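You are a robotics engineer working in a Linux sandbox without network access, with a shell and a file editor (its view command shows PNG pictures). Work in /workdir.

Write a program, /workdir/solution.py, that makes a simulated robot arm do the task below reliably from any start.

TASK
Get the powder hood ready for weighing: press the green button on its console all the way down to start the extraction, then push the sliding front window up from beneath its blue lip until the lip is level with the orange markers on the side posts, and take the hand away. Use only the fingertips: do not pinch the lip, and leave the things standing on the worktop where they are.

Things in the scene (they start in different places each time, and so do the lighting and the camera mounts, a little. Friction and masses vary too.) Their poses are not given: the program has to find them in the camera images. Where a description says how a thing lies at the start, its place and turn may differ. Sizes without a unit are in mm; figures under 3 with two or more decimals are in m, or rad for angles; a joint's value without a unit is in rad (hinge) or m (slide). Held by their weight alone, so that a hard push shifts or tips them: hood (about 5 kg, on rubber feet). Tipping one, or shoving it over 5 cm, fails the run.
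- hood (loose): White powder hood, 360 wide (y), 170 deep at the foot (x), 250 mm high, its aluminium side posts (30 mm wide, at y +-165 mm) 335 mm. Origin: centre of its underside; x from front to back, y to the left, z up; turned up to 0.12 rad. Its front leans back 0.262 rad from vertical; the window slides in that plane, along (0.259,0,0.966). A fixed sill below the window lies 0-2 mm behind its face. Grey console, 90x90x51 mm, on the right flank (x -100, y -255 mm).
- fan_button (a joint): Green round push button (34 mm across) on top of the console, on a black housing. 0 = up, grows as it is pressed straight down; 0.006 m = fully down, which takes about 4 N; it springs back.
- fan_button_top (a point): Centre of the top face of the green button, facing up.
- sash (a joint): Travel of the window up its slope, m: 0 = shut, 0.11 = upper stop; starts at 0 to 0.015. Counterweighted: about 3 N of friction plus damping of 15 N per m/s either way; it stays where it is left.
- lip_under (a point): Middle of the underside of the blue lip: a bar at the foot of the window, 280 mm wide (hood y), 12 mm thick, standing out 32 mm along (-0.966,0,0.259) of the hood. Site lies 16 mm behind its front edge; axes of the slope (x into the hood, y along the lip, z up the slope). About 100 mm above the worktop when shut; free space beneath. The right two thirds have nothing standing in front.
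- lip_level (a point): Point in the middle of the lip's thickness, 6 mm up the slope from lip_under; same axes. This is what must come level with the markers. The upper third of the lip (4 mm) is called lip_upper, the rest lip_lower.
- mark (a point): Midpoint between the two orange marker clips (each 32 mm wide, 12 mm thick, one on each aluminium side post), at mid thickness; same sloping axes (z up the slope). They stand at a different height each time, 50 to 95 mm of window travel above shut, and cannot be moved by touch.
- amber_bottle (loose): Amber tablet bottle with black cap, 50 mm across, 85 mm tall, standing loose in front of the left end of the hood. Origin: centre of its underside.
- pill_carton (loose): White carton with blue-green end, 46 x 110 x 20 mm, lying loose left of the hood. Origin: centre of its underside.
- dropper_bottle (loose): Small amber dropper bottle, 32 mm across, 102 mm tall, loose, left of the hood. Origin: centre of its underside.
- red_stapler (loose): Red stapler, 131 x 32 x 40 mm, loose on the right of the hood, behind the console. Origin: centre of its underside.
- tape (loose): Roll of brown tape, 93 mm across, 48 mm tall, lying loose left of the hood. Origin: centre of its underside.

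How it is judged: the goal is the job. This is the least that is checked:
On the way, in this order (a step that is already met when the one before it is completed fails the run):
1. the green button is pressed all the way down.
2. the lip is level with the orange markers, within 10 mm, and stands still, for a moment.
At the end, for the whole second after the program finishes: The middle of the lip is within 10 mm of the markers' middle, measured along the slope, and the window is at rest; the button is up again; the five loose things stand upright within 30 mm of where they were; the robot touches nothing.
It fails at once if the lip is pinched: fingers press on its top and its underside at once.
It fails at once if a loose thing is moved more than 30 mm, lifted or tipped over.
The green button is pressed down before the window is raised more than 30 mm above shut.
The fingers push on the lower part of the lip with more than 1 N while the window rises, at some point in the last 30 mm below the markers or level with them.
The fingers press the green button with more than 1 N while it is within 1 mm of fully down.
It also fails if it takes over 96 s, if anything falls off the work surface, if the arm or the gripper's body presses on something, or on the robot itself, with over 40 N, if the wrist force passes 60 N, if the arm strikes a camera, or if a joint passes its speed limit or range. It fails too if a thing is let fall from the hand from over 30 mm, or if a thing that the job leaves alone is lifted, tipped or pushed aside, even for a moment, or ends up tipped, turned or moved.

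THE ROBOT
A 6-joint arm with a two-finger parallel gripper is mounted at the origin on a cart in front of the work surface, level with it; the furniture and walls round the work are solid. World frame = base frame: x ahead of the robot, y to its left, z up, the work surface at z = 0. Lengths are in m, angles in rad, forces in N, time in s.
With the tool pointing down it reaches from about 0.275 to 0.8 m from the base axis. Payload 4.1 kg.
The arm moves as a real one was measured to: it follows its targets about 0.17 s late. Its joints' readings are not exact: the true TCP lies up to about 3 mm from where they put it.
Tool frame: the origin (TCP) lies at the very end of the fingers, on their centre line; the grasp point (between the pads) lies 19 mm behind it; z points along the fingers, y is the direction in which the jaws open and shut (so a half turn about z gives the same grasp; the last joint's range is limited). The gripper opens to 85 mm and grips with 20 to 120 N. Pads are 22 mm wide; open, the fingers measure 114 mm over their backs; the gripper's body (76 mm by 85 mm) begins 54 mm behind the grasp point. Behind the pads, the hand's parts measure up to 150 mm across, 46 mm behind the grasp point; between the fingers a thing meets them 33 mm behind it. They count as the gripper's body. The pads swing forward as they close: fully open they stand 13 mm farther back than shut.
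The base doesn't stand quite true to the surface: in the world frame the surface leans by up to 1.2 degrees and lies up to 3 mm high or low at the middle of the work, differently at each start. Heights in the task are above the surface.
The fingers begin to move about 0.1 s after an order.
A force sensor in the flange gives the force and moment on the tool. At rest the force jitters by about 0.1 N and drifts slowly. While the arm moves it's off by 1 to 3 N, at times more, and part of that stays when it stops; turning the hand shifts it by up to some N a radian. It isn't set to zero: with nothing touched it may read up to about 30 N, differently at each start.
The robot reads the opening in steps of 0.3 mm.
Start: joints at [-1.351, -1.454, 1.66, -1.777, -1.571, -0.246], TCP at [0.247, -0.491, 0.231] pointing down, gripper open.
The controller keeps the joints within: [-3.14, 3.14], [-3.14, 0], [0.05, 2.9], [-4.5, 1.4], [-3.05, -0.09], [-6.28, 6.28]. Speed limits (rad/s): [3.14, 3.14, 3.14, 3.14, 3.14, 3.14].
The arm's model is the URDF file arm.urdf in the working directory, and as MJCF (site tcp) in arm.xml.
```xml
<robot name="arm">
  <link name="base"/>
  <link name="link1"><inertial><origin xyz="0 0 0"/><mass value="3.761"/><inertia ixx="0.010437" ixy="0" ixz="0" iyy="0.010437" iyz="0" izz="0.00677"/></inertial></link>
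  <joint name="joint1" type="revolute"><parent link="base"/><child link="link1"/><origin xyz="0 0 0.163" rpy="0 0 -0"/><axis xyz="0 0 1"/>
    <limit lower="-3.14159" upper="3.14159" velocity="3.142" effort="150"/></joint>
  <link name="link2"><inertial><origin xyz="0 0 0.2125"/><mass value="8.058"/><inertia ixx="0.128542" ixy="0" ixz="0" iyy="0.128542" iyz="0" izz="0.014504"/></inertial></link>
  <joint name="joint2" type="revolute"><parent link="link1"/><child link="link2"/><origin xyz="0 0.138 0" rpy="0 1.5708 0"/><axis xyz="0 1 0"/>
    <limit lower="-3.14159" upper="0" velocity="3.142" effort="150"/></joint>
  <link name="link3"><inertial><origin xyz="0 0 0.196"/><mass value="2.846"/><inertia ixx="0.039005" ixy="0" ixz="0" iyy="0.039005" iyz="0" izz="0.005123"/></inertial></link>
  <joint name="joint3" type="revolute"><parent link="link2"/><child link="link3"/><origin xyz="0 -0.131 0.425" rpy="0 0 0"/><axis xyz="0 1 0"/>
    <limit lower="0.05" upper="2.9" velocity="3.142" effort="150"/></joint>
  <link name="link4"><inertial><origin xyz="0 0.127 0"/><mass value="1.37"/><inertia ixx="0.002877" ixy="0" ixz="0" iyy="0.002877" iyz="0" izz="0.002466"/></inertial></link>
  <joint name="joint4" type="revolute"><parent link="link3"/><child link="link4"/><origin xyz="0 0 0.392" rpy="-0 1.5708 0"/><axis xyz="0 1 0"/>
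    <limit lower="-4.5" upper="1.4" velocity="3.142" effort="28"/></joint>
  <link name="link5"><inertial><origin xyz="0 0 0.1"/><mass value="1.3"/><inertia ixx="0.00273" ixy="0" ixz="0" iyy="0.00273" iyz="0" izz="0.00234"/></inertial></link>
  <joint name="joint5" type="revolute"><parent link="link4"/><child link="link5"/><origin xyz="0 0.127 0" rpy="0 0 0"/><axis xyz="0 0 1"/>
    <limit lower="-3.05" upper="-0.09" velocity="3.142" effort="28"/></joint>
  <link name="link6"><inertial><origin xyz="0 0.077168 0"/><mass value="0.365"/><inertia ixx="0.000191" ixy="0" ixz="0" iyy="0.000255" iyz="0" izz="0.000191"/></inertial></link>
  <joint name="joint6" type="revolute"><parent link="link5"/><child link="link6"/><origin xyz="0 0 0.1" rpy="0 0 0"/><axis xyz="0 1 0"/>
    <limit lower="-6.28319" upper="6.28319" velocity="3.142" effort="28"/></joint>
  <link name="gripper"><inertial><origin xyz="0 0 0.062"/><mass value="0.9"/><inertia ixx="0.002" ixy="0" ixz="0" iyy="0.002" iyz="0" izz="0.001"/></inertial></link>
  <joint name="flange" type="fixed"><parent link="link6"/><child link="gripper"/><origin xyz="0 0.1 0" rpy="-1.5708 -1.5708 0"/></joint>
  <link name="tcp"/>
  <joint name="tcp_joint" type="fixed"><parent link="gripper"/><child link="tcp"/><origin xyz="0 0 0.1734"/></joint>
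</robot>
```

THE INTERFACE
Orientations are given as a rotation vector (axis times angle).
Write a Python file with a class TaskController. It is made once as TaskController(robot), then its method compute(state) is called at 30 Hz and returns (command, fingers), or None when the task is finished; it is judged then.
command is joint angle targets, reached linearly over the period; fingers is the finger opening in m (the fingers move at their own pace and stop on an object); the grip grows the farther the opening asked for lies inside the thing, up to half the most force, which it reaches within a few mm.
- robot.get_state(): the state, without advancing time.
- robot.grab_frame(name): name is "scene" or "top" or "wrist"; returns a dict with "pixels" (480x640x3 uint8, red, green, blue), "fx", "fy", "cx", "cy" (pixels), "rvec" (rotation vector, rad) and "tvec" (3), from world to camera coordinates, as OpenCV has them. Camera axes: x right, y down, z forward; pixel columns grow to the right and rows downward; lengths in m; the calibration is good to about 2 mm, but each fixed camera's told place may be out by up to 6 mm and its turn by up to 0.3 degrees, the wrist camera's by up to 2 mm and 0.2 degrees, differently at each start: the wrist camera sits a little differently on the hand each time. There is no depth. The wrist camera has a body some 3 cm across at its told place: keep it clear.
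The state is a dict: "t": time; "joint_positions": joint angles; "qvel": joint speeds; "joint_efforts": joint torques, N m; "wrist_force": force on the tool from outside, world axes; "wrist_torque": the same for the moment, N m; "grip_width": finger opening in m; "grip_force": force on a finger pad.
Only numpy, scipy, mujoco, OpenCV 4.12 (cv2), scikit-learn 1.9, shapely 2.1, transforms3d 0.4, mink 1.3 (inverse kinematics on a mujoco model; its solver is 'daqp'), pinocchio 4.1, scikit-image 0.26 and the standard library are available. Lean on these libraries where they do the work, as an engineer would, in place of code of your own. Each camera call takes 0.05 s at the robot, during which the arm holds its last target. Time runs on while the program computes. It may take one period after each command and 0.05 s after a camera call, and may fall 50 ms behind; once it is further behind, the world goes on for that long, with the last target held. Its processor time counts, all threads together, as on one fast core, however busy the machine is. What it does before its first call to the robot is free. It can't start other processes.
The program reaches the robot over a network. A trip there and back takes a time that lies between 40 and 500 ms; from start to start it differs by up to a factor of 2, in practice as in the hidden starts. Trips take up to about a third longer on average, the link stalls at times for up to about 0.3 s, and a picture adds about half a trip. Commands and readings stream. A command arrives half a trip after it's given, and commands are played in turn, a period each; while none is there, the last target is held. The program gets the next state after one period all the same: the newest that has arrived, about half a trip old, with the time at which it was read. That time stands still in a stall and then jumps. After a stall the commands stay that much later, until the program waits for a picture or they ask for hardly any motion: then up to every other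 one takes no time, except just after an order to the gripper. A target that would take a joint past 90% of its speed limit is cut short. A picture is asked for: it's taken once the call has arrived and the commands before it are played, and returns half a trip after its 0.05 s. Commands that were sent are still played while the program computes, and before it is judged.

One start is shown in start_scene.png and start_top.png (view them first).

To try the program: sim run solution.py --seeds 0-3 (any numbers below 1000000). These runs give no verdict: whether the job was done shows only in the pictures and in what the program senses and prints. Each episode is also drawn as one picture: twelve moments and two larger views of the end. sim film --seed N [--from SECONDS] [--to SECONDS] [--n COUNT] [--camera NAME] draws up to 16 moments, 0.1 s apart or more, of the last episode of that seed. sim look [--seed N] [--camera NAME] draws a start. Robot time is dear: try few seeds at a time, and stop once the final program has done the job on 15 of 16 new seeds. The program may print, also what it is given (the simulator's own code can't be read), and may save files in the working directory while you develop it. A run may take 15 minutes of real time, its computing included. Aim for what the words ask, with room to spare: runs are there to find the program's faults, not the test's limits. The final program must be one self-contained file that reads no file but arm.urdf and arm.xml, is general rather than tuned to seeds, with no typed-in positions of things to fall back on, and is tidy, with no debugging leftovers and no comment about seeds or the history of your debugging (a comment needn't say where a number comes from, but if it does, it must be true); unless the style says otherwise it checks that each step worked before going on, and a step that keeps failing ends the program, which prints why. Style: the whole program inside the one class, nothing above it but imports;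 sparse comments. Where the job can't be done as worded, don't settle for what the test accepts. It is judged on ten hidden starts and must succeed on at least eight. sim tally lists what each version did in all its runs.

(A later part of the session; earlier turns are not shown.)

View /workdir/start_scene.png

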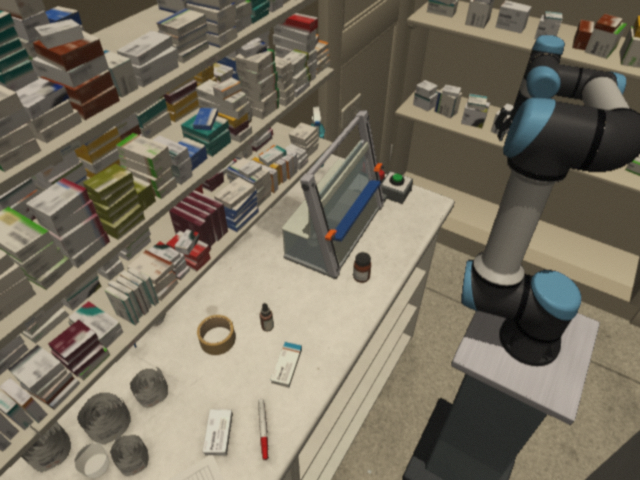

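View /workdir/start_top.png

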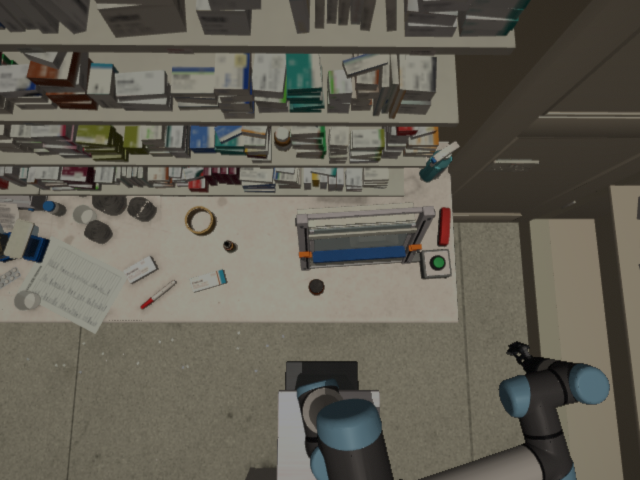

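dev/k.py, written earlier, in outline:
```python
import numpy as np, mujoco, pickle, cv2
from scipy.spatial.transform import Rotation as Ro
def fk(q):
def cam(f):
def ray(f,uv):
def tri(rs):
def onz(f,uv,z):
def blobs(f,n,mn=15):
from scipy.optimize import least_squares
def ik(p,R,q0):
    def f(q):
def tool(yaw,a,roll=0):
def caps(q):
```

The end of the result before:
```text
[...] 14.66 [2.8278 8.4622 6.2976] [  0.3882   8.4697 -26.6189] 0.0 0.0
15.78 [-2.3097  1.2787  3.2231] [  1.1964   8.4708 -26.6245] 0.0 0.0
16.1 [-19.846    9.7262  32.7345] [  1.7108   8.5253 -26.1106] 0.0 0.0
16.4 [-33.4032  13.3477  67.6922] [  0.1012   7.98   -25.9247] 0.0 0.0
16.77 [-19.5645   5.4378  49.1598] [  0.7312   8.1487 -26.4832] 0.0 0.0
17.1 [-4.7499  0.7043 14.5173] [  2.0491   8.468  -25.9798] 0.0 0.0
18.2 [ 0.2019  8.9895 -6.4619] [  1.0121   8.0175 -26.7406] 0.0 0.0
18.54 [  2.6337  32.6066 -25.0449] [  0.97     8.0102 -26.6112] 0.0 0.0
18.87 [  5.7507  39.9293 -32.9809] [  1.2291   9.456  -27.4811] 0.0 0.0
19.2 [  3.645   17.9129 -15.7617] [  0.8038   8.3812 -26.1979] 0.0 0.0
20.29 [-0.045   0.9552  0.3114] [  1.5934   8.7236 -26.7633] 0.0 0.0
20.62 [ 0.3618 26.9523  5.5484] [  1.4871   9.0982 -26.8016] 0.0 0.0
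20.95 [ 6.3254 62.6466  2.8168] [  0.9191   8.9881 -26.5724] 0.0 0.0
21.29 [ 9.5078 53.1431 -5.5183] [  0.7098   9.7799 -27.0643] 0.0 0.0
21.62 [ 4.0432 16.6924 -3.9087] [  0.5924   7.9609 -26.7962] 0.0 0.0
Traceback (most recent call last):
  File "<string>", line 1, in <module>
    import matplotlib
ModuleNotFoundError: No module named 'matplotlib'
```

```bash
cd /workdir; cat > solution.py <<'E'
import itertools

import cv2
import mujoco
import numpy as np
from scipy.optimize import least_squares
from scipy.spatial.transform import Rotation


class TaskController:
    """Presses the hood's fan button, then lifts its window to the markers with shut fingertips.

    The estimate of the hood is one vector: the point of the window's plane midway between the
    markers, the hood's lean and turn, the lip's height on the slope relative to the markers,
    and the top of the button. The slope frame has x into the hood, y left and z up the slope.
    """

    MARK, LEAN, YAW, LIP, BUTTON = slice(0, 3), slice(3, 5), 5, 6, slice(7, 10)
    COARSE_SIGMA = np.array([.02, .02, .02, .012, .012, .04, .05, .02, .02, .02])
    FINE_SIGMA = np.array([.003, .003, .003, .006, .006, .008, .05, .003, .003, .003])

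    RATE = 30
    SLOPE = 0.262
    LIP_DEPTH, LIP_THICKNESS = 0.032, 0.012
    BUTTON_TRAVEL = 0.006
    PAD_HALF_WIDTH = 0.011

    PUSH_TILT = 0.55        # hand below horizontal; much flatter runs joint 4 into its limit
    PUSH_Y = -0.07          # clear of the bottle, with the right marker in view
    PUSH_REACH = 0.017      # length of fingertip under the lip
    PUSH_DROP = 0.012       # gap below the lip when going in and out
    PUSH_BACK = 0.04
    PRESS_FORCE = 8.0
    GUARD_FORCE = 15.0
    LEVEL_AIM, LEVEL_ACCEPT = 0.0015, 0.005
    TRIES = 3

    HSV = {"green": ((52, 120, 40), (76, 255, 255)),
           "orange": ((7, 160, 80), (22, 255, 255)),
           "blue": ((99, 140, 30), (118, 255, 255))}
    COLOUR = {"button": "green", "left": "orange", "right": "orange", "lip": "blue"}

    def __init__(self, robot):
        self.model = mujoco.MjModel.from_xml_path("arm.xml")
        self.data = mujoco.MjData(self.model)
        self.robot = robot
        self.state = self.target = self.hood = None
        self.script = self.run()

        # Visible outlines: slope frame, except the button's, which is about its top.
        marker = np.vstack([self.box((-.0270, .1512, -.0054), (-.0127, .1816, .0054)),
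                            self.box((-.0296, .1448, -.0016), (-.0124, .1550, .0016))])
        turn = np.linspace(0, 2 * np.pi, 24, endpoint=False)
        self.directions = np.c_[np.cos(turn), np.sin(turn)]
        self.shapes = {
            "left": marker,
            "right": marker * [1, -1, 1],
            "lip": self.box((-.0320, -.1394, -.0053), (.0016, .1394, .0053)),
            "button": np.array([[*(.017 * d), z] for d in self.directions for z in (0, -.0075)])}

    def compute(self, state):
        self.state = state
        if self.target is None:
            self.target = np.array(state["joint_positions"])
        try:
            next(self.script)
        except StopIteration:
            return None
        except RuntimeError as error:
            print(f"Stopped: {error}")
            return None
        return self.target, 0.0

    # ---- the job

    def run(self):
        self.locate_hood()
        yield from self.survey()
        yield from self.start_fan()
        yield from self.set_window()
        print(f"Done: fan started, lip {1000 * self.hood[self.LIP]:+.1f} mm from the markers.")

    def survey(self):
        for _ in range(self.TRIES):
            yield from self.move(*self.overview_pose())
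            front = yield from self.look()
            if not self.fit([front], self.COARSE_SIGMA, self.COLOUR):
                continue
            yield from self.move(*self.button_pose(0.15, back=0.06))
            yield from self.move(*self.button_pose(0.10))
            above = yield from self.look()
            if self.fit([front, above], self.COARSE_SIGMA, self.COLOUR):
                return
            yield from self.move(*self.button_pose(0.15, back=0.06))
        raise RuntimeError("the wrist camera cannot make out the lip, markers and button")

    def start_fan(self):
        for _ in range(self.TRIES):
            pressed = yield from self.press_button()
            yield from self.move(*self.button_pose(0.10))
            if pressed:
                yield from self.move(*self.button_pose(0.15, back=0.06))
                return
            above = yield from self.look()
            self.fit([above], self.FINE_SIGMA, ["button"])
        raise RuntimeError("the button's hard stop was not felt")

    def press_button(self):
        """Creeps down until the force is well above the spring's; True if that was at the stop."""
        height = 0.006
        yield from self.move(*self.button_pose(height + 0.02))
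        yield from self.move(*self.button_pose(height), speed=0.03)
        yield from self.settle()
        zero = yield from self.mean_force()
        while height > -self.BUTTON_TRAVEL - 0.008 and self.force()[2] - zero[2] < self.PRESS_FORCE:
            height -= 0.001 / self.RATE
            self.aim(*self.button_pose(height))
            yield
        yield from self.wait(0.8)
        load = (yield from self.mean_force())[2] - zero[2]
        depth = self.hood[self.BUTTON][2] - self.tcp(self.state["joint_positions"])[0][2]
        print(f"Button: {load:.1f} N at {1000 * depth:.1f} mm below its top.")
        yield from self.move(*self.button_pose(0.01), speed=0.03)
        return load > 0.8 * self.PRESS_FORCE and abs(depth - self.BUTTON_TRAVEL) < 0.006

    def set_window(self):
        for attempt in range(self.TRIES + 1):
            yield from self.move(*self.overview_pose())
            front = yield from self.look()
            if not self.fit([front], self.FINE_SIGMA, ["lip", "left", "right"]):
                continue
            if abs(self.hood[self.LIP]) < self.LEVEL_ACCEPT:
                return
            if self.hood[self.LIP] > 0:
                raise RuntimeError(f"the lip is {1000 * self.hood[self.LIP]:.0f} mm above the markers")
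            if attempt < self.TRIES:
                yield from self.lift_lip()
        raise RuntimeError("the lip was not seen to come level with the markers")

    def lift_lip(self):
        """Pushes to just short of the markers, then closes the gap that the wrist camera sees."""
        hood = self.hood.copy()
        height = hood[self.LIP] - self.PUSH_DROP
        yield from self.move(*self.push_pose(hood, height, self.PUSH_BACK))
        yield from self.settle()
        zero = yield from self.mean_force()
        clear = yield from self.move(*self.push_pose(hood, height), speed=0.03, zero=zero)
        goal = min(-0.008, hood[self.LIP])  if hood[self.LIP] > -0.008 else -0.008
        for _ in range(4):
            if not clear:
                break
            clear = yield from self.move(*self.push_pose(hood, goal), speed=0.03, zero=zero)
            if not clear:
                break
            height = goal
            frame = yield from self.look()
            self.hood[self.LIP] = max(height, self.hood[self.LIP])
            if not self.fit([frame], self.FINE_SIGMA, ["lip", "right"]):
                break
            gap = -self.hood[self.LIP]
            print(f"Lip: {-1000 * gap:+.1f} mm from the markers.")
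            if gap < self.LEVEL_AIM or abs(gap + height) > 0.010:
                break
            goal = height + gap
        height -= self.PUSH_DROP
        yield from self.move(*self.push_pose(hood, height), speed=0.04)
        yield from self.move(*self.push_pose(hood, height, self.PUSH_BACK), speed=0.06)

    # ---- hand poses

    @staticmethod
    def hand(yaw, tilt):
        """Fingers `tilt` below horizontal on heading `yaw`, jaws level, camera on top."""
        return Rotation.from_euler("ZYZ", [yaw, np.pi / 2 + tilt, np.pi])

    def overview_pose(self):
        offset = Rotation.from_euler("z", self.hood[self.YAW]).apply([-0.16, 0, 0.07])
        return self.hood[self.MARK] + offset, self.hand(self.hood[self.YAW], 0.85)

    def button_pose(self, height, back=0.0):
        offset = Rotation.from_euler("z", self.hood[self.YAW]).apply([-back, 0, height])
        return self.hood[self.BUTTON] + offset, self.hand(self.hood[self.YAW] - 1.2, np.pi / 2)

    def push_pose(self, hood, height, back=0.0):
        """The pose in which the upper sides of the pads carry the lip at `height` on the slope."""
        edge = [-self.LIP_DEPTH - back, self.PUSH_Y, height - self.LIP_THICKNESS / 2]
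        hand = self.hand(hood[self.YAW], self.PUSH_TILT)
        tip = hand.apply([-self.PAD_HALF_WIDTH, 0, self.PUSH_REACH])
        return hood[self.MARK] + self.slope(hood).apply(edge) + tip, hand

    # ---- motion

    def tcp(self, joints):
        self.data.qpos[:] = joints
        mujoco.mj_kinematics(self.model, self.data)
        site = self.data.site("tcp")
        return site.xpos.copy(), site.xmat.reshape(3, 3).copy()

    def aim(self, position, rotation):
        matrix = rotation.as_matrix()

        def error(joints):
            p, r = self.tcp(joints)
            return np.r_[p - position, 0.2 * (r - matrix).ravel()]

        result = least_squares(error, self.target, method="lm")
        low, high = self.model.jnt_range.T
        if result.cost > 1e-7 or np.any(result.x < low) or np.any(result.x > high):
            raise RuntimeError(f"the hand cannot reach {np.round(position, 3)}")
        self.target = result.x

    def move(self, position, rotation, speed=0.2, zero=None):
        """Straight move. Given the unloaded force `zero`, it backs up on a hard push: False."""
        start, matrix = self.tcp(self.target)
        facing = Rotation.from_matrix(matrix)
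        turn = (rotation * facing.inv()).as_rotvec()
        seconds = max(np.linalg.norm(position - start) / speed, np.linalg.norm(turn) / 0.8, 0.4)
        path = [self.target]
        for u in np.linspace(0, 1, int(seconds * self.RATE) + 1)[1:]:
            if zero is not None and np.linalg.norm(self.force() - zero) > self.GUARD_FORCE:
                print("Unexpected resistance: backing up.")
                for self.target in path[::-2] + path[:1]:
                    yield
                return False
            s = u * u * (3 - 2 * u)
            self.aim(start + s * (position - start), Rotation.from_rotvec(s * turn) * facing)
            path.append(self.target)
            yield
        return True

    def wait(self, seconds):
        for _ in range(round(seconds * self.RATE)):
            yield

    def settle(self):
        for _ in range(3 * self.RATE):
            yield
            offset = np.abs(self.state["joint_positions"] - self.target).max()
            if offset < 0.002 and np.abs(self.state["qvel"]).max() < 0.01:
                return
        raise RuntimeError("the arm does not reach its target")

    def force(self):
        return np.asarray(self.state["wrist_force"])

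    def mean_force(self):
        samples = []
        for _ in range(6):
            yield
            samples.append(self.force())
        return np.mean(samples, axis=0)

    # ---- vision

    def look(self):
        yield from self.wait(0.5)
        return self.robot.grab_frame("wrist")

    @staticmethod
    def box(low, high):
        return np.array(list(itertools.product(*zip(low, high))))

    def slope(self, hood):
        lean = Rotation.from_rotvec([*hood[self.LEAN], 0])
        return lean * Rotation.from_euler("ZY", [hood[self.YAW], self.SLOPE])

    def corners(self, hood):
        axes = self.slope(hood).as_matrix()
        parts = {name: hood[self.MARK] + self.shapes[name] @ axes.T for name in ("left", "right", "lip")}
        parts["lip"] += hood[self.LIP] * axes[:, 2]
        parts["button"] = hood[self.BUTTON] + self.shapes["button"]
        return parts

    @staticmethod
    def project(frame, points):
        local = points @ cv2.Rodrigues(np.array(frame["rvec"]))[0].T + frame["tvec"]
        depth = np.maximum(local[:, 2:], 0.01)
        return local[:, :2] / depth * [frame["fx"], frame["fy"]] + [frame["cx"], frame["cy"]]

    def blobs(self, frame, colour, min_area):
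        """Pixel coordinates of each patch of the colour."""
        mask = cv2.inRange(cv2.cvtColor(frame["pixels"], cv2.COLOR_RGB2HSV), *self.HSV[colour])
        mask = cv2.morphologyEx(mask, cv2.MORPH_OPEN, np.ones((3, 3), np.uint8))
        count, labels, stats, _ = cv2.connectedComponentsWithStats(mask)
        return [np.argwhere(labels[y:y + h, x:x + w] == i)[:, ::-1] + [x, y]
                for i, (x, y, w, h, area) in enumerate(stats) if i and area >= min_area]

    def triangulate(self, frames, colour):
        """Points just above the worktop at which patches of the colour in two frames agree."""
        rays = []
        for frame in frames:
            to_world = Rotation.from_rotvec(frame["rvec"]).inv()
            origin = -to_world.apply(frame["tvec"])
            rays.append([])
            for blob in self.blobs(frame, colour, 15):
                u, v = (blob.mean(axis=0) - [frame["cx"], frame["cy"]]) / [frame["fx"], frame["fy"]]
                d = to_world.apply([u, v, 1])
                rays[-1].append((origin, np.eye(3) - np.outer(d, d) / (d @ d)))
        points = []
        for (a, across_a), (b, across_b) in itertools.product(*rays):
            point = np.linalg.solve(across_a + across_b, across_a @ a + across_b @ b)
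            if np.linalg.norm(across_a @ (point - a)) < 0.015 and 0 < point[2] < 0.27:
                points.append(point)
        return points

    def locate_hood(self):
        """First estimate from the fixed cameras: the two markers and button that match the hood."""
        for _ in range(self.TRIES):
            frames = [self.robot.grab_frame(name) for name in ("top", "scene")]
            markers, buttons = self.triangulate(frames, "orange"), self.triangulate(frames, "green")
            best = 0.06
            for (left, right), button in itertools.product(itertools.permutations(markers, 2), buttons):
                span, middle = left - right, (left + right) / 2
                yaw = np.arctan2(-span[0], span[1])
                heading = Rotation.from_euler("z", yaw)
                offset = heading.inv().apply(button - middle)
                misfit = np.linalg.norm([np.linalg.norm(span) - 0.33, span[2],
                                         offset[0] + 0.045, offset[1] + 0.255])
                if abs(yaw) < 0.4 and misfit < best:
                    best = misfit
                    mark = middle + heading.apply([0.02, 0, -0.005])
                    self.hood = np.r_[mark, 0, 0, yaw, -0.065, button]
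            if self.hood is not None:
                return
        raise RuntimeError("the fixed cameras do not show the hood's markers and button")

    def outlines(self, frame):
        """For each part in view, how far its patch extends in each direction not cut by the border."""
        height, width = frame["pixels"].shape[:2]
        found = {}
        for name, corners in self.corners(self.hood).items():
            expected = self.project(frame, corners)
            low, high = expected.min(axis=0) - 50, expected.max(axis=0) + 50
            near = [b for b in self.blobs(frame, self.COLOUR[name], 150)
                    if np.all((b.mean(axis=0) > low) & (b.mean(axis=0) < high))]
            if not near:
                continue
            hull = cv2.convexHull(max(near, key=len).astype(np.int32))[:, 0]
            extent = hull @ self.directions.T
            on_border = np.any((hull < 2) | (hull > [width - 3, height - 3]), axis=1)
            whole = ~np.any(on_border[:, None] & (extent > extent.max(axis=0) - 3), axis=0)
            if whole.sum() >= 8:
                found[name] = self.directions[whole], extent.max(axis=0)[whole] + 0.4
        return found

    def fit(self, frames, sigma, needed):
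        """Fits the hood's outlines to wrist pictures; keeps the result and says True if it fits."""
        seen = [(frame, name, *outline) for frame in frames
                for name, outline in self.outlines(frame).items() if name in needed]
        if set(needed) - {name for _, name, _, _ in seen}:
            return False

        def residuals(hood):
            corners = self.corners(hood)
            pixels = [(self.project(frame, corners[name]) @ directions.T).max(axis=0) - extent
                      for frame, name, directions, extent in seen]
            return np.concatenate([*pixels, (hood - self.hood) / sigma])

        result = least_squares(residuals, self.hood, loss="soft_l1", x_scale=sigma, max_nfev=40)
        if np.median(np.abs(result.fun[:-len(sigma)])) > 2.5:
            return False
        self.hood = result.x
        return True
E
cat > dev/off.py <<'E'
import sys,time; sys.path.insert(0,'/workdir'); import os; os.chdir('/workdir')
from dev.k import *
from solution import TaskController as T
fr,log=pickle.load(open('dev/v_0.pkl','rb'))
class R:
    def __init__(s,d): s.d=d
    def grab_frame(s,n): return s.d[n]
print(abs(T.hand(.2,.5).as_matrix()-tool(.2,.5)).max())
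for i in range(3):
    c=T(R(pickle.load(open(f'dev/p0_{i}.pkl','rb')))); c.locate_hood(); print(c.hood)
t=time.process_time()
print(c.fit([fr[5]],c.COARSE_SIGMA,c.COLOUR),c.hood,time.process_time()-t)
print(c.fit([fr[5],fr[2]],c.COARSE_SIGMA,c.COLOUR),c.hood); h=c.hood.copy()
for i in (5,6,7,8,9):
    c.hood=h.copy(); print(i,c.fit([fr[i]],c.FINE_SIGMA,['lip','right']),c.hood)
E
python dev/off.py
```

```text
1.1102230246251565e-16
[ 0.6     0.0415  0.1652  0.      0.     -0.0956 -0.065   0.5085 -0.2086  0.038 ]
[ 0.6348  0.0452  0.1729  0.      0.      0.1065 -0.065   0.5984 -0.2153  0.065 ]
[ 0.6376 -0.0548  0.1866  0.      0.     -0.1257 -0.065   0.5384 -0.3009  0.0544]
True [ 0.6355 -0.0521  0.1912  0.0096 -0.0064 -0.1141 -0.0799  0.5367 -0.2927  0.0741] 0.024493189999999943
True [ 0.6355 -0.0511  0.1911  0.0026  0.0032 -0.1206 -0.0788  0.5376 -0.2959  0.0698]
5 True [ 0.6359 -0.0525  0.1907  0.0128  0.0004 -0.113  -0.0795  0.5376 -0.2959  0.0698]
6 True [ 0.6355 -0.0521  0.1908  0.01    0.0037 -0.113  -0.0788  0.5376 -0.2959  0.0698]
7 True [ 0.6367 -0.0527  0.1908  0.0087  0.0004 -0.1208 -0.079   0.5376 -0.2959  0.0698]
8 True [ 0.6368 -0.0526  0.1906  0.0097  0.0044 -0.1198 -0.0793  0.5376 -0.2959  0.0698]
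9 True [ 0.6371 -0.0522  0.1904  0.0133  0.006  -0.1175 -0.0796  0.5376 -0.2959  0.0698]
```

```bash
cd /workdir; cat > dev/mk.sh <<'E'
cd /workdir; mkdir -p dev/logs
sed 's/^class TaskController:/class Base:/' solution.py > dev/logged.py
cat >> dev/logged.py <<'X'

import pickle
class Rec:
    def __init__(s,r,o): s.r=r; s.o=o
    def grab_frame(s,n):
        f=s.r.grab_frame(n); s.o.fr.append(dict(f,name=n,t=s.o.state['t'])); return f
class TaskController(Base):
    def __init__(s,r):
        s.fr=[]; s.log=[]; s.fits=[]; super().__init__(Rec(r,s))
    def fit(s,*a):
        ok=super().fit(*a); s.fits.append((len(s.fr),ok,s.hood.copy())); print('fit',round(s.state['t'],1),ok,np.round(s.hood,4).tolist()); return ok
    def compute(s,st):
        out=super().compute(st); s.log.append((st,s.target))
        if out is None:
            for n in('top','scene'): s.robot.grab_frame(n)
            tag='%05d'%(abs(s.log[0][0]['wrist_force'][0])*1000); print('tag',tag)
            pickle.dump((s.fr,s.log,s.fits),open(f'/workdir/dev/logs/{tag}.pkl','wb'))
        return out
X
E
sh dev/mk.sh; sim run dev/logged.py --seeds 0
```

```text
seed 0: ran (42.98 s)
  peaks (forces smoothed over 0.04 s; joint_speed as a share of its limit): {'wrist_N': 16.56, 'joint_speed': 0.66}
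  printed:
    fit 4.3 True [0.6354, -0.052, 0.1913, 0.0087, -0.0051, -0.1145, -0.0795, 0.5372, -0.2941, 0.0722]
    fit 7.7 True [0.6354, -0.0521, 0.1913, 0.0099, -0.0062, -0.1135, -0.0796, 0.5379, -0.2943, 0.0719]
    Button: 14.7 N at 5.1 mm below its top.
    fit 26.9 True [0.6355, -0.0523, 0.1911, 0.0114, -0.0045, -0.1123, -0.0793, 0.5379, -0.2943, 0.0719]
    fit 34.5 True [0.6354, -0.0528, 0.1912, 0.0106, -0.002, -0.1114, -0.011, 0.5379, -0.2943, 0.0719]
    Lip: -11.0 mm from the markers.
    fit 36.2 True [0.6354, -0.0527, 0.1913, 0.0115, 0.0011, -0.1126, -0.0, 0.5379, -0.2943, 0.0719]
    Lip: -0.0 mm from the markers.
    fit 39.2 True [0.6351, -0.0521, 0.1912, 0.0106, 0.0021, -0.1147, -0.0002, 0.5379, -0.2943, 0.0719]
    Done: fan started, lip -0.2 mm from the markers.
    tag 06167
seed 0 drawn, picture: /workdir/pics/film_5_0.png
1 run
```

View /workdir/pics/film_5_0.png

```bash
cd /workdir/dev; cat > an.py <<'E'
from k import *
import sys
fr,log,fits=pickle.load(open(f'logs/{sys.argv[1]}.pkl','rb'))
a,b,n=map(float,sys.argv[2:5])
for st,q in [l for l in log if a<l[0]['t']<b][::int(n)]: print(round(st['t'],2),1000*fk(q)[0],1000*fk(st['joint_positions'])[0],st['wrist_force'].round(1))
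I=[f['pixels'] for f in fr[2:]]
while len(I)%3: I.append(I[0]*0)
cv2.imwrite('z.png',np.vstack([np.hstack(I[i:i+3]) for i in range(0,len(I),3)])[:,:,::-1])
E
python an.py 06167 9 23 6; python an.py 06167 28 38 5
```

View /workdir/dev/z.png

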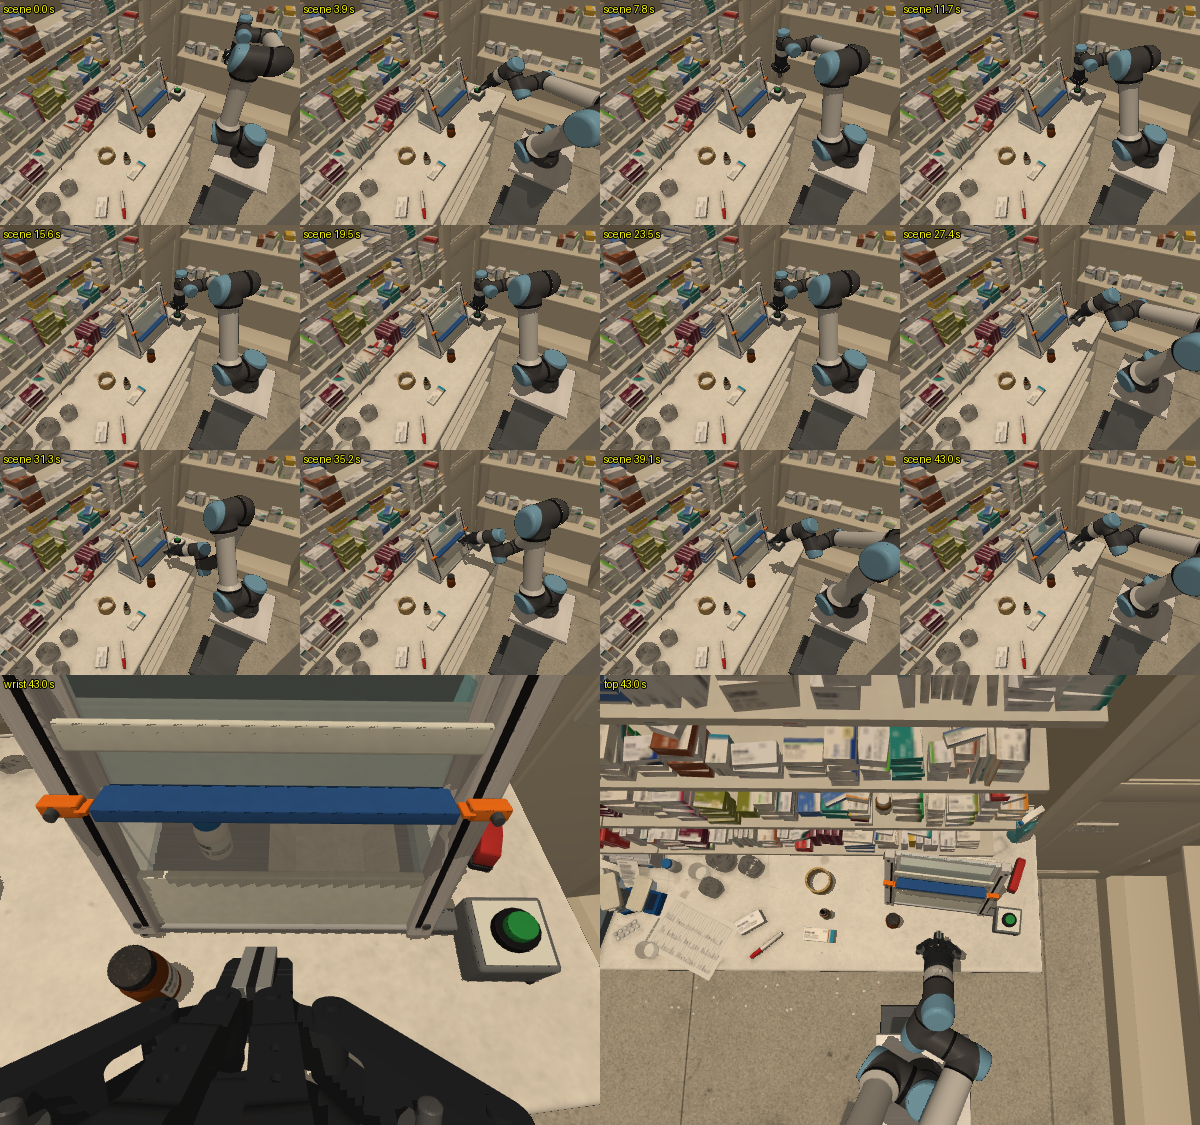

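```text
9.03 [ 537.9234 -294.2811   93.1687] [ 537.2518 -294.2033  171.639 ] [  7.8  11.1 -18.3]
9.22 [ 537.9234 -294.2811   84.0362] [ 537.8396 -294.5137  146.144 ] [  7.6  10.9 -20. ]
9.41 [ 537.9234 -294.2811   78.0528] [ 537.8221 -294.2549  109.6213] [  7.6  11.1 -19.6]
9.62 [ 537.9234 -294.2811   77.8924] [ 537.9622 -294.3015   96.1179] [  9.   11.1 -19.1]
9.82 [ 537.9234 -294.2811   77.8924] [ 537.8912 -294.2826   87.1433] [  8.7  11.2 -19.7]
10.02 [ 537.9234 -294.2811   77.8924] [ 537.9044 -294.3117   80.7111] [  7.6  11.5 -20.1]
10.22 [ 537.9234 -294.2811   77.8924] [ 537.8882 -294.2827   78.1646] [  8.1  11.7 -19.3]
10.43 [ 537.9234 -294.2811   77.8591] [ 537.945  -294.296    77.9463] [  8.6  11.2 -19.4]
10.62 [ 537.9234 -294.2811   77.6591] [ 537.9077 -294.279    77.8903] [  8.3  11.4 -19.3]
10.82 [ 537.9234 -294.2811   77.4591] [ 537.9485 -294.2844   77.8812] [  8.3  11.2 -19.5]
11.03 [ 537.9234 -294.2811   77.2591] [ 537.9447 -294.2532   77.8922] [  8.2  11.5 -19.3]
11.22 [ 537.9234 -294.2811   77.0591] [ 537.8977 -294.2962   77.7131] [  8.   11.6 -20. ]
11.42 [ 537.9234 -294.2811   76.8591] [ 537.9264 -294.2597   77.5643] [  8.1  10.9 -19.6]
11.62 [ 537.9234 -294.2811   76.6591] [ 537.948  -294.2664   77.355 ] [  8.   11.3 -19.7]
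11.82 [ 537.9234 -294.2811   76.4591] [ 537.9326 -294.2564   77.1499] [  8.4  11.2 -19.8]
12.01 [ 537.9234 -294.2811   76.2591] [ 537.9138 -294.2877   76.9641] [  8.4  11.  -19.9]
12.22 [ 537.9234 -294.2811   76.0591] [ 537.9352 -294.2866   76.7695] [  8.1  11.5 -19.6]
12.41 [ 537.9234 -294.2811   75.8591] [ 537.9109 -294.2835   76.5466] [  8.   11.5 -19.7]
12.61 [ 537.9234 -294.2811   75.6591] [ 537.9288 -294.2583   76.3473] [  8.3  11.4 -19.5]
12.81 [ 537.9234 -294.2811   75.4591] [ 537.9449 -294.2995   76.1759] [  8.7  12.  -19.5]
13.02 [ 537.9234 -294.2811   75.2591] [ 537.9034 -294.2856   75.9334] [  8.7  11.4 -19.5]
13.22 [ 537.9234 -294.2811   75.0591] [ 537.9073 -294.2959   75.7094] [  8.2  11.1 -19.4]
13.42 [ 537.9234 -294.2811   74.8591] [ 537.9074 -294.2813   75.5332] [  8.2  11.4 -19.5]
13.62 [ 537.9234 -294.2811   74.6591] [ 537.9102 -294.269    75.33  ] [  8.3  11.5 -19.5]
13.82 [ 537.9234 -294.2811   74.4591] [ 537.9229 -294.287    75.1241] [  8.2  11.3 -19.4]
14.01 [ 537.9234 -294.2811   74.2591] [ 537.9574 -294.2739   74.9776] [  8.   11.5 -19.3]
14.22 [ 537.9234 -294.2811   74.0591] [ 537.907  -294.2774   74.7281] [  8.1  11.3 -19.4]
14.42 [ 537.9234 -294.2811   73.8591] [ 537.921  -294.2741   74.5716] [  8.2  11.7 -19.2]
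14.62 [ 537.9234 -294.2811   73.6591] [ 537.9479 -294.3021   74.3666] [  8.1  11.1 -19.7]
14.82 [ 537.9234 -294.2811   73.4591] [ 537.9457 -294.3046   74.1647] [  8.   11.3 -19.6]
15.03 [ 537.9234 -294.2811   73.2591] [ 537.9449 -294.2916   73.9293] [  8.   11.2 -19.5]
15.21 [ 537.9234 -294.2811   73.0591] [ 537.9233 -294.3179   73.7434] [  8.   11.2 -19.6]
15.42 [ 537.9234 -294.2811   72.8591] [ 537.9139 -294.2791   73.5427] [  7.6  11.1 -19.4]
15.61 [ 537.9234 -294.2811   72.6591] [ 537.9272 -294.2864   73.3625] [  7.9  11.  -19.6]
15.82 [ 537.9234 -294.2811   72.4591] [ 537.9519 -294.2587   73.1786] [  7.8  11.4 -18.3]
16.02 [ 537.9234 -294.2811   72.2591] [ 537.9286 -294.3042   72.996 ] [  7.9  11.4 -18.3]
16.21 [ 537.9234 -294.2811   72.0591] [ 537.9317 -294.3034   72.8118] [  7.6  11.6 -18.5]
16.4 [ 537.9234 -294.2811   71.8591] [ 537.926  -294.2706   72.6169] [  7.4  11.6 -18.3]
16.62 [ 537.9234 -294.2811   71.6591] [ 537.9357 -294.2556   72.4119] [  7.7  11.7 -18. ]
16.82 [ 537.9234 -294.2811   71.4591] [ 537.9369 -294.2507   72.2227] [  7.8  12.  -18.2]
17.02 [ 537.9234 -294.2811   71.2591] [ 537.9402 -294.2762   71.9803] [  7.7  12.  -18. ]
17.23 [ 537.9234 -294.2811   71.0591] [ 537.953  -294.2986   71.8361] [  7.6  11.7 -17.9]
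17.42 [ 537.9234 -294.2811   70.8591] [ 537.9705 -294.2933   71.6784] [  7.5  11.7 -18.1]
17.61 [ 537.9234 -294.2811   70.6591] [ 537.9375 -294.2859   71.4413] [  7.3  12.1 -17.8]
17.81 [ 537.9234 -294.2811   70.4591] [ 537.9919 -294.3146   71.3223] [  7.3  12.  -17.9]
18.02 [ 537.9234 -294.2811   70.2591] [ 537.9444 -294.2608   71.0533] [  7.6  12.  -17.4]
18.22 [ 537.9234 -294.2811   70.0591] [ 537.9456 -294.281    70.8797] [  7.4  11.8 -17.5]
18.42 [ 537.9234 -294.2811   69.8591] [ 537.9268 -294.2565   70.6352] [  7.3  11.9 -17.5]
18.61 [ 537.9234 -294.2811   69.6591] [ 537.9606 -294.2845   70.4871] [  7.1  11.8 -17.2]
18.81 [ 537.9234 -294.2811   69.4591] [ 537.972  -294.2736   70.3027] [  7.5  12.1 -17. ]
19.02 [ 537.9234 -294.2811   69.2591] [ 537.9571 -294.3241   70.0886] [  7.4  11.8 -17.4]
19.22 [ 537.9234 -294.2811   69.0591] [ 537.9922 -294.2793   69.9314] [  7.4  12.3 -17.1]
19.42 [ 537.9234 -294.2811   68.8591] [ 537.9837 -294.2735   69.7196] [  7.3  12.  -16.8]
19.6 [ 537.9234 -294.2811   68.6591] [ 537.9452 -294.3014   69.5258] [  7.5  12.3 -16.8]
19.81 [ 537.9234 -294.2811   68.4591] [ 537.9671 -294.3023   69.3411] [  7.6  12.4 -16.8]
20.02 [ 537.9234 -294.2811   68.2591] [ 537.9789 -294.2875   69.1267] [  7.2  12.5 -16.7]
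20.22 [ 537.9234 -294.2811   68.0591] [ 537.9637 -294.2576   68.905 ] [  7.1  12.5 -16.3]
20.42 [ 537.9234 -294.2811   67.8591] [ 537.9572 -294.2554   68.7178] [  7.2  12.4 -16.3]
20.62 [ 537.9234 -294.2811   67.6591] [ 537.9761 -294.2955   68.5635] [  7.2  12.7 -16.5]
20.82 [ 537.9234 -294.2811   67.4591] [ 537.9788 -294.2552   68.3511] [  7.3  12.6 -16.2]
21.01 [ 537.9234 -294.2811   67.2591] [ 537.9801 -294.2425   68.1486] [  6.9  12.7 -16.2]
21.22 [ 537.9234 -294.2811   67.0591] [ 537.9421 -294.2935   67.9543] [  7.4  12.5 -15.8]
21.42 [ 537.9234 -294.2811   66.8591] [ 537.9767 -294.2777   67.7818] [  6.9  12.9 -15.8]
21.62 [ 537.9234 -294.2811   66.6591] [ 537.9744 -294.2853   67.5582] [  6.9  12.9 -15.9]
21.82 [ 537.9234 -294.2811   66.4591] [ 537.9643 -294.2425   67.3556] [  7.1  13.  -15.7]
22.02 [ 537.9234 -294.2811   66.2591] [ 537.9674 -294.26     67.1692] [  7.   13.1 -15.5]
22.21 [ 537.9234 -294.2811   66.0591] [ 537.9881 -294.3235   67.1145] [  6.2  13.5 -13.5]
22.42 [ 537.9234 -294.2811   65.8924] [ 538.0233 -294.297    67.0295] [  5.1  14.3 -11.1]
22.61 [ 537.9234 -294.2811   65.8924] [ 538.0276 -294.3104   66.9499] [ 4.  15.1 -9.2]
22.82 [ 537.9234 -294.2811   65.8924] [ 538.0663 -294.3236   66.8713] [ 3.6 16.  -7.5]
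28.02 [488.7216 -48.425  230.547 ] [476.4204 -34.0393 261.2626] [ -0.8   8.4 -25.6]
28.18 [504.3451 -66.6948 191.571 ] [476.4154 -34.0269 261.2634] [ -0.6   8.1 -25.3]
28.35 [521.1881 -86.3906 149.5527] [476.5216 -34.1478 261.088 ] [ -0.8   8.3 -25.2]
28.51 [ 535.1856 -102.7589  114.6331] [479.6106 -37.4792 254.2954] [ -2.    8.  -24.3]
28.66 [ 542.2724 -111.0461   96.9537] [488.2095 -46.8874 234.9501] [ -0.7   8.5 -23.2]
28.84 [ 542.5027 -111.3155   96.379 ] [505.2489 -66.0421 195.3544] [ -1.    6.7 -26. ]
29.01 [ 542.5027 -111.3155   96.379 ] [521.7337 -85.4007 154.886 ] [  1.7   8.3 -25.1]
29.18 [ 542.5027 -111.3155   96.379 ] [ 534.6675 -101.3098  120.3675] [  1.8   6.9 -27.2]
29.34 [ 542.5027 -111.3155   96.379 ] [ 540.902  -109.4506  101.0605] [  1.2   8.8 -26.5]
29.5 [ 542.5027 -111.3155   96.379 ] [ 542.213  -111.0238   97.0152] [  1.    9.  -26.3]
29.66 [ 542.5027 -111.3155   96.379 ] [ 542.4434 -111.2803   96.4513] [  1.2   8.3 -26.7]
29.85 [ 542.5027 -111.3155   96.379 ] [ 542.4983 -111.3115   96.4043] [  1.4   8.8 -26.7]
30.02 [ 543.579  -111.4335   96.0924] [ 542.5138 -111.3246   96.4099] [  1.    8.6 -26.6]
30.15 [ 547.4648 -111.8595   95.0574] [ 542.4815 -111.2937   96.3466] [  1.    8.3 -26.4]
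30.35 [ 553.3325 -112.5028   93.4947] [ 542.4996 -111.3051   96.3697] [  1.2   8.6 -26.7]
30.52 [ 560.2813 -113.2646   91.644 ] [ 542.5209 -111.2923   96.3452] [  1.3   8.4 -26.5]
30.68 [ 567.4102 -114.0462   89.7453] [ 542.6496 -111.3149   96.3301] [  0.9   8.4 -26.2]
30.84 [ 573.8185 -114.7488   88.0386] [ 544.226  -111.5193   95.9257] [  1.1   8.6 -26.3]
31.01 [ 578.6052 -115.2735   86.7637] [ 548.2133 -111.9459   94.8347] [  0.8   8.6 -26.7]
31.18 [ 580.8694 -115.5218   86.1607] [ 554.3854 -112.6498   93.2357] [  0.8   8.4 -26.5]
31.34 [ 581.0824 -115.552    86.6848] [ 560.8699 -113.3395   91.4519] [  0.5   8.2 -26.2]
31.51 [ 581.63   -115.6386   88.7766] [ 567.8308 -114.1095   89.6355] [  0.4   8.6 -25.9]
31.68 [ 582.537  -115.782    92.2412] [ 573.9997 -114.7821   88.0031] [  1.3   8.5 -26.6]
31.84 [ 583.7482 -115.9736   96.8676] [ 578.4503 -115.2509   86.7721] [  1.    8.6 -26.6]
32.02 [ 585.2082 -116.2044  102.4445] [ 580.5406 -115.4521   86.3703] [  1.    8.4 -26.3]
32.17 [ 586.8617 -116.4659  108.7606] [ 581.1528 -115.6111   87.2635] [  0.9   8.5 -26.3]
32.34 [ 588.6535 -116.7492  115.6048] [ 581.8938 -115.6764   89.8   ] [  1.2   8.2 -27.3]
32.52 [ 590.5282 -117.0457  122.7658] [ 582.9585 -115.8514   93.8078] [  1.    8.4 -27.4]
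32.68 [ 592.4306 -117.3465  130.0325] [ 584.2553 -116.0557   98.7421] [  1.1   8.3 -26.7]
32.85 [ 594.3053 -117.643   137.1935] [ 585.6573 -116.2513  104.1113] [  0.4   7.9 -30.9]
33.0 [ 596.097  -117.9263  144.0377] [ 587.1388 -116.4726  109.8311] [  0.7   8.2 -30.3]
33.17 [ 597.7506 -118.1878  150.3538] [ 589.0544 -116.7802  117.1097] [  2.2   8.5 -30.4]
33.35 [ 599.2106 -118.4186  155.9307] [ 591.0433 -117.1108  124.6482] [  2.5   8.  -30.7]
33.51 [ 600.4217 -118.6101  160.5571] [ 592.8325 -117.4244  131.5149] [  1.    9.  -30.7]
33.68 [ 601.3288 -118.7536  164.0217] [ 594.7802 -117.6904  138.8805] [  2.2   8.5 -30.6]
33.84 [ 601.8764 -118.8402  166.1135] [ 596.4449 -117.9732  145.2434] [  2.8   8.2 -30.7]
34.0 [ 602.0185 -118.8626  166.6565] [ 597.9604 -118.1712  151.0694] [  2.5   8.  -30.3]
34.17 [ 602.0185 -118.8626  166.6565] [ 599.4345 -118.4121  156.6836] [  2.    8.2 -30.7]
34.34 [ 602.0185 -118.8626  166.6565] [ 600.5418 -118.5281  160.8859] [  2.9   8.6 -30.9]
34.51 [ 602.0734 -118.8713  166.8661] [ 601.336  -118.6899  164.0185] [  2.5   8.4 -30.2]
35.46 [ 603.4133 -119.0832  171.9844] [ 601.9122 -118.7843  166.1793] [  2.1   9.1 -30. ]
35.62 [ 604.7533 -119.2951  177.1026] [ 601.9194 -118.7656  166.2069] [  2.1   8.8 -30.2]
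35.78 [ 604.8082 -119.3038  177.3123] [ 601.9162 -118.7734  166.1932] [  2.2   8.6 -30.1]
35.96 [ 604.8082 -119.3038  177.3123] [ 602.1692 -118.8312  167.1654] [  2.2   8.8 -30.7]
36.12 [ 604.8082 -119.3038  177.3123] [ 603.4122 -118.9768  171.8004] [  2.1   8.5 -30.7]
37.08 [ 604.0209 -119.1793  174.305 ] [ 604.7174 -119.2107  176.8472] [  2.1   8.9 -30.6]
37.24 [ 602.246  -118.8986  167.5252] [ 604.6841 -119.1852  176.8058] [  1.9   9.  -30.8]
37.41 [ 600.5834 -118.6933  166.0292] [ 604.713  -119.2077  176.8921] [  2.2   9.1 -30.6]
37.58 [ 589.9639 -117.5291  168.8575] [ 604.694  -119.2159  176.7806] [  1.7   8.7 -29.3]
37.73 [ 575.1415 -115.904   172.8052] [ 604.0728 -119.1961  174.5081] [  1.4   7.9 -26.2]
37.91 [ 564.522  -114.7397  175.6335] [ 602.4829 -118.9589  168.433 ] [  1.2   7.7 -26. ]
```

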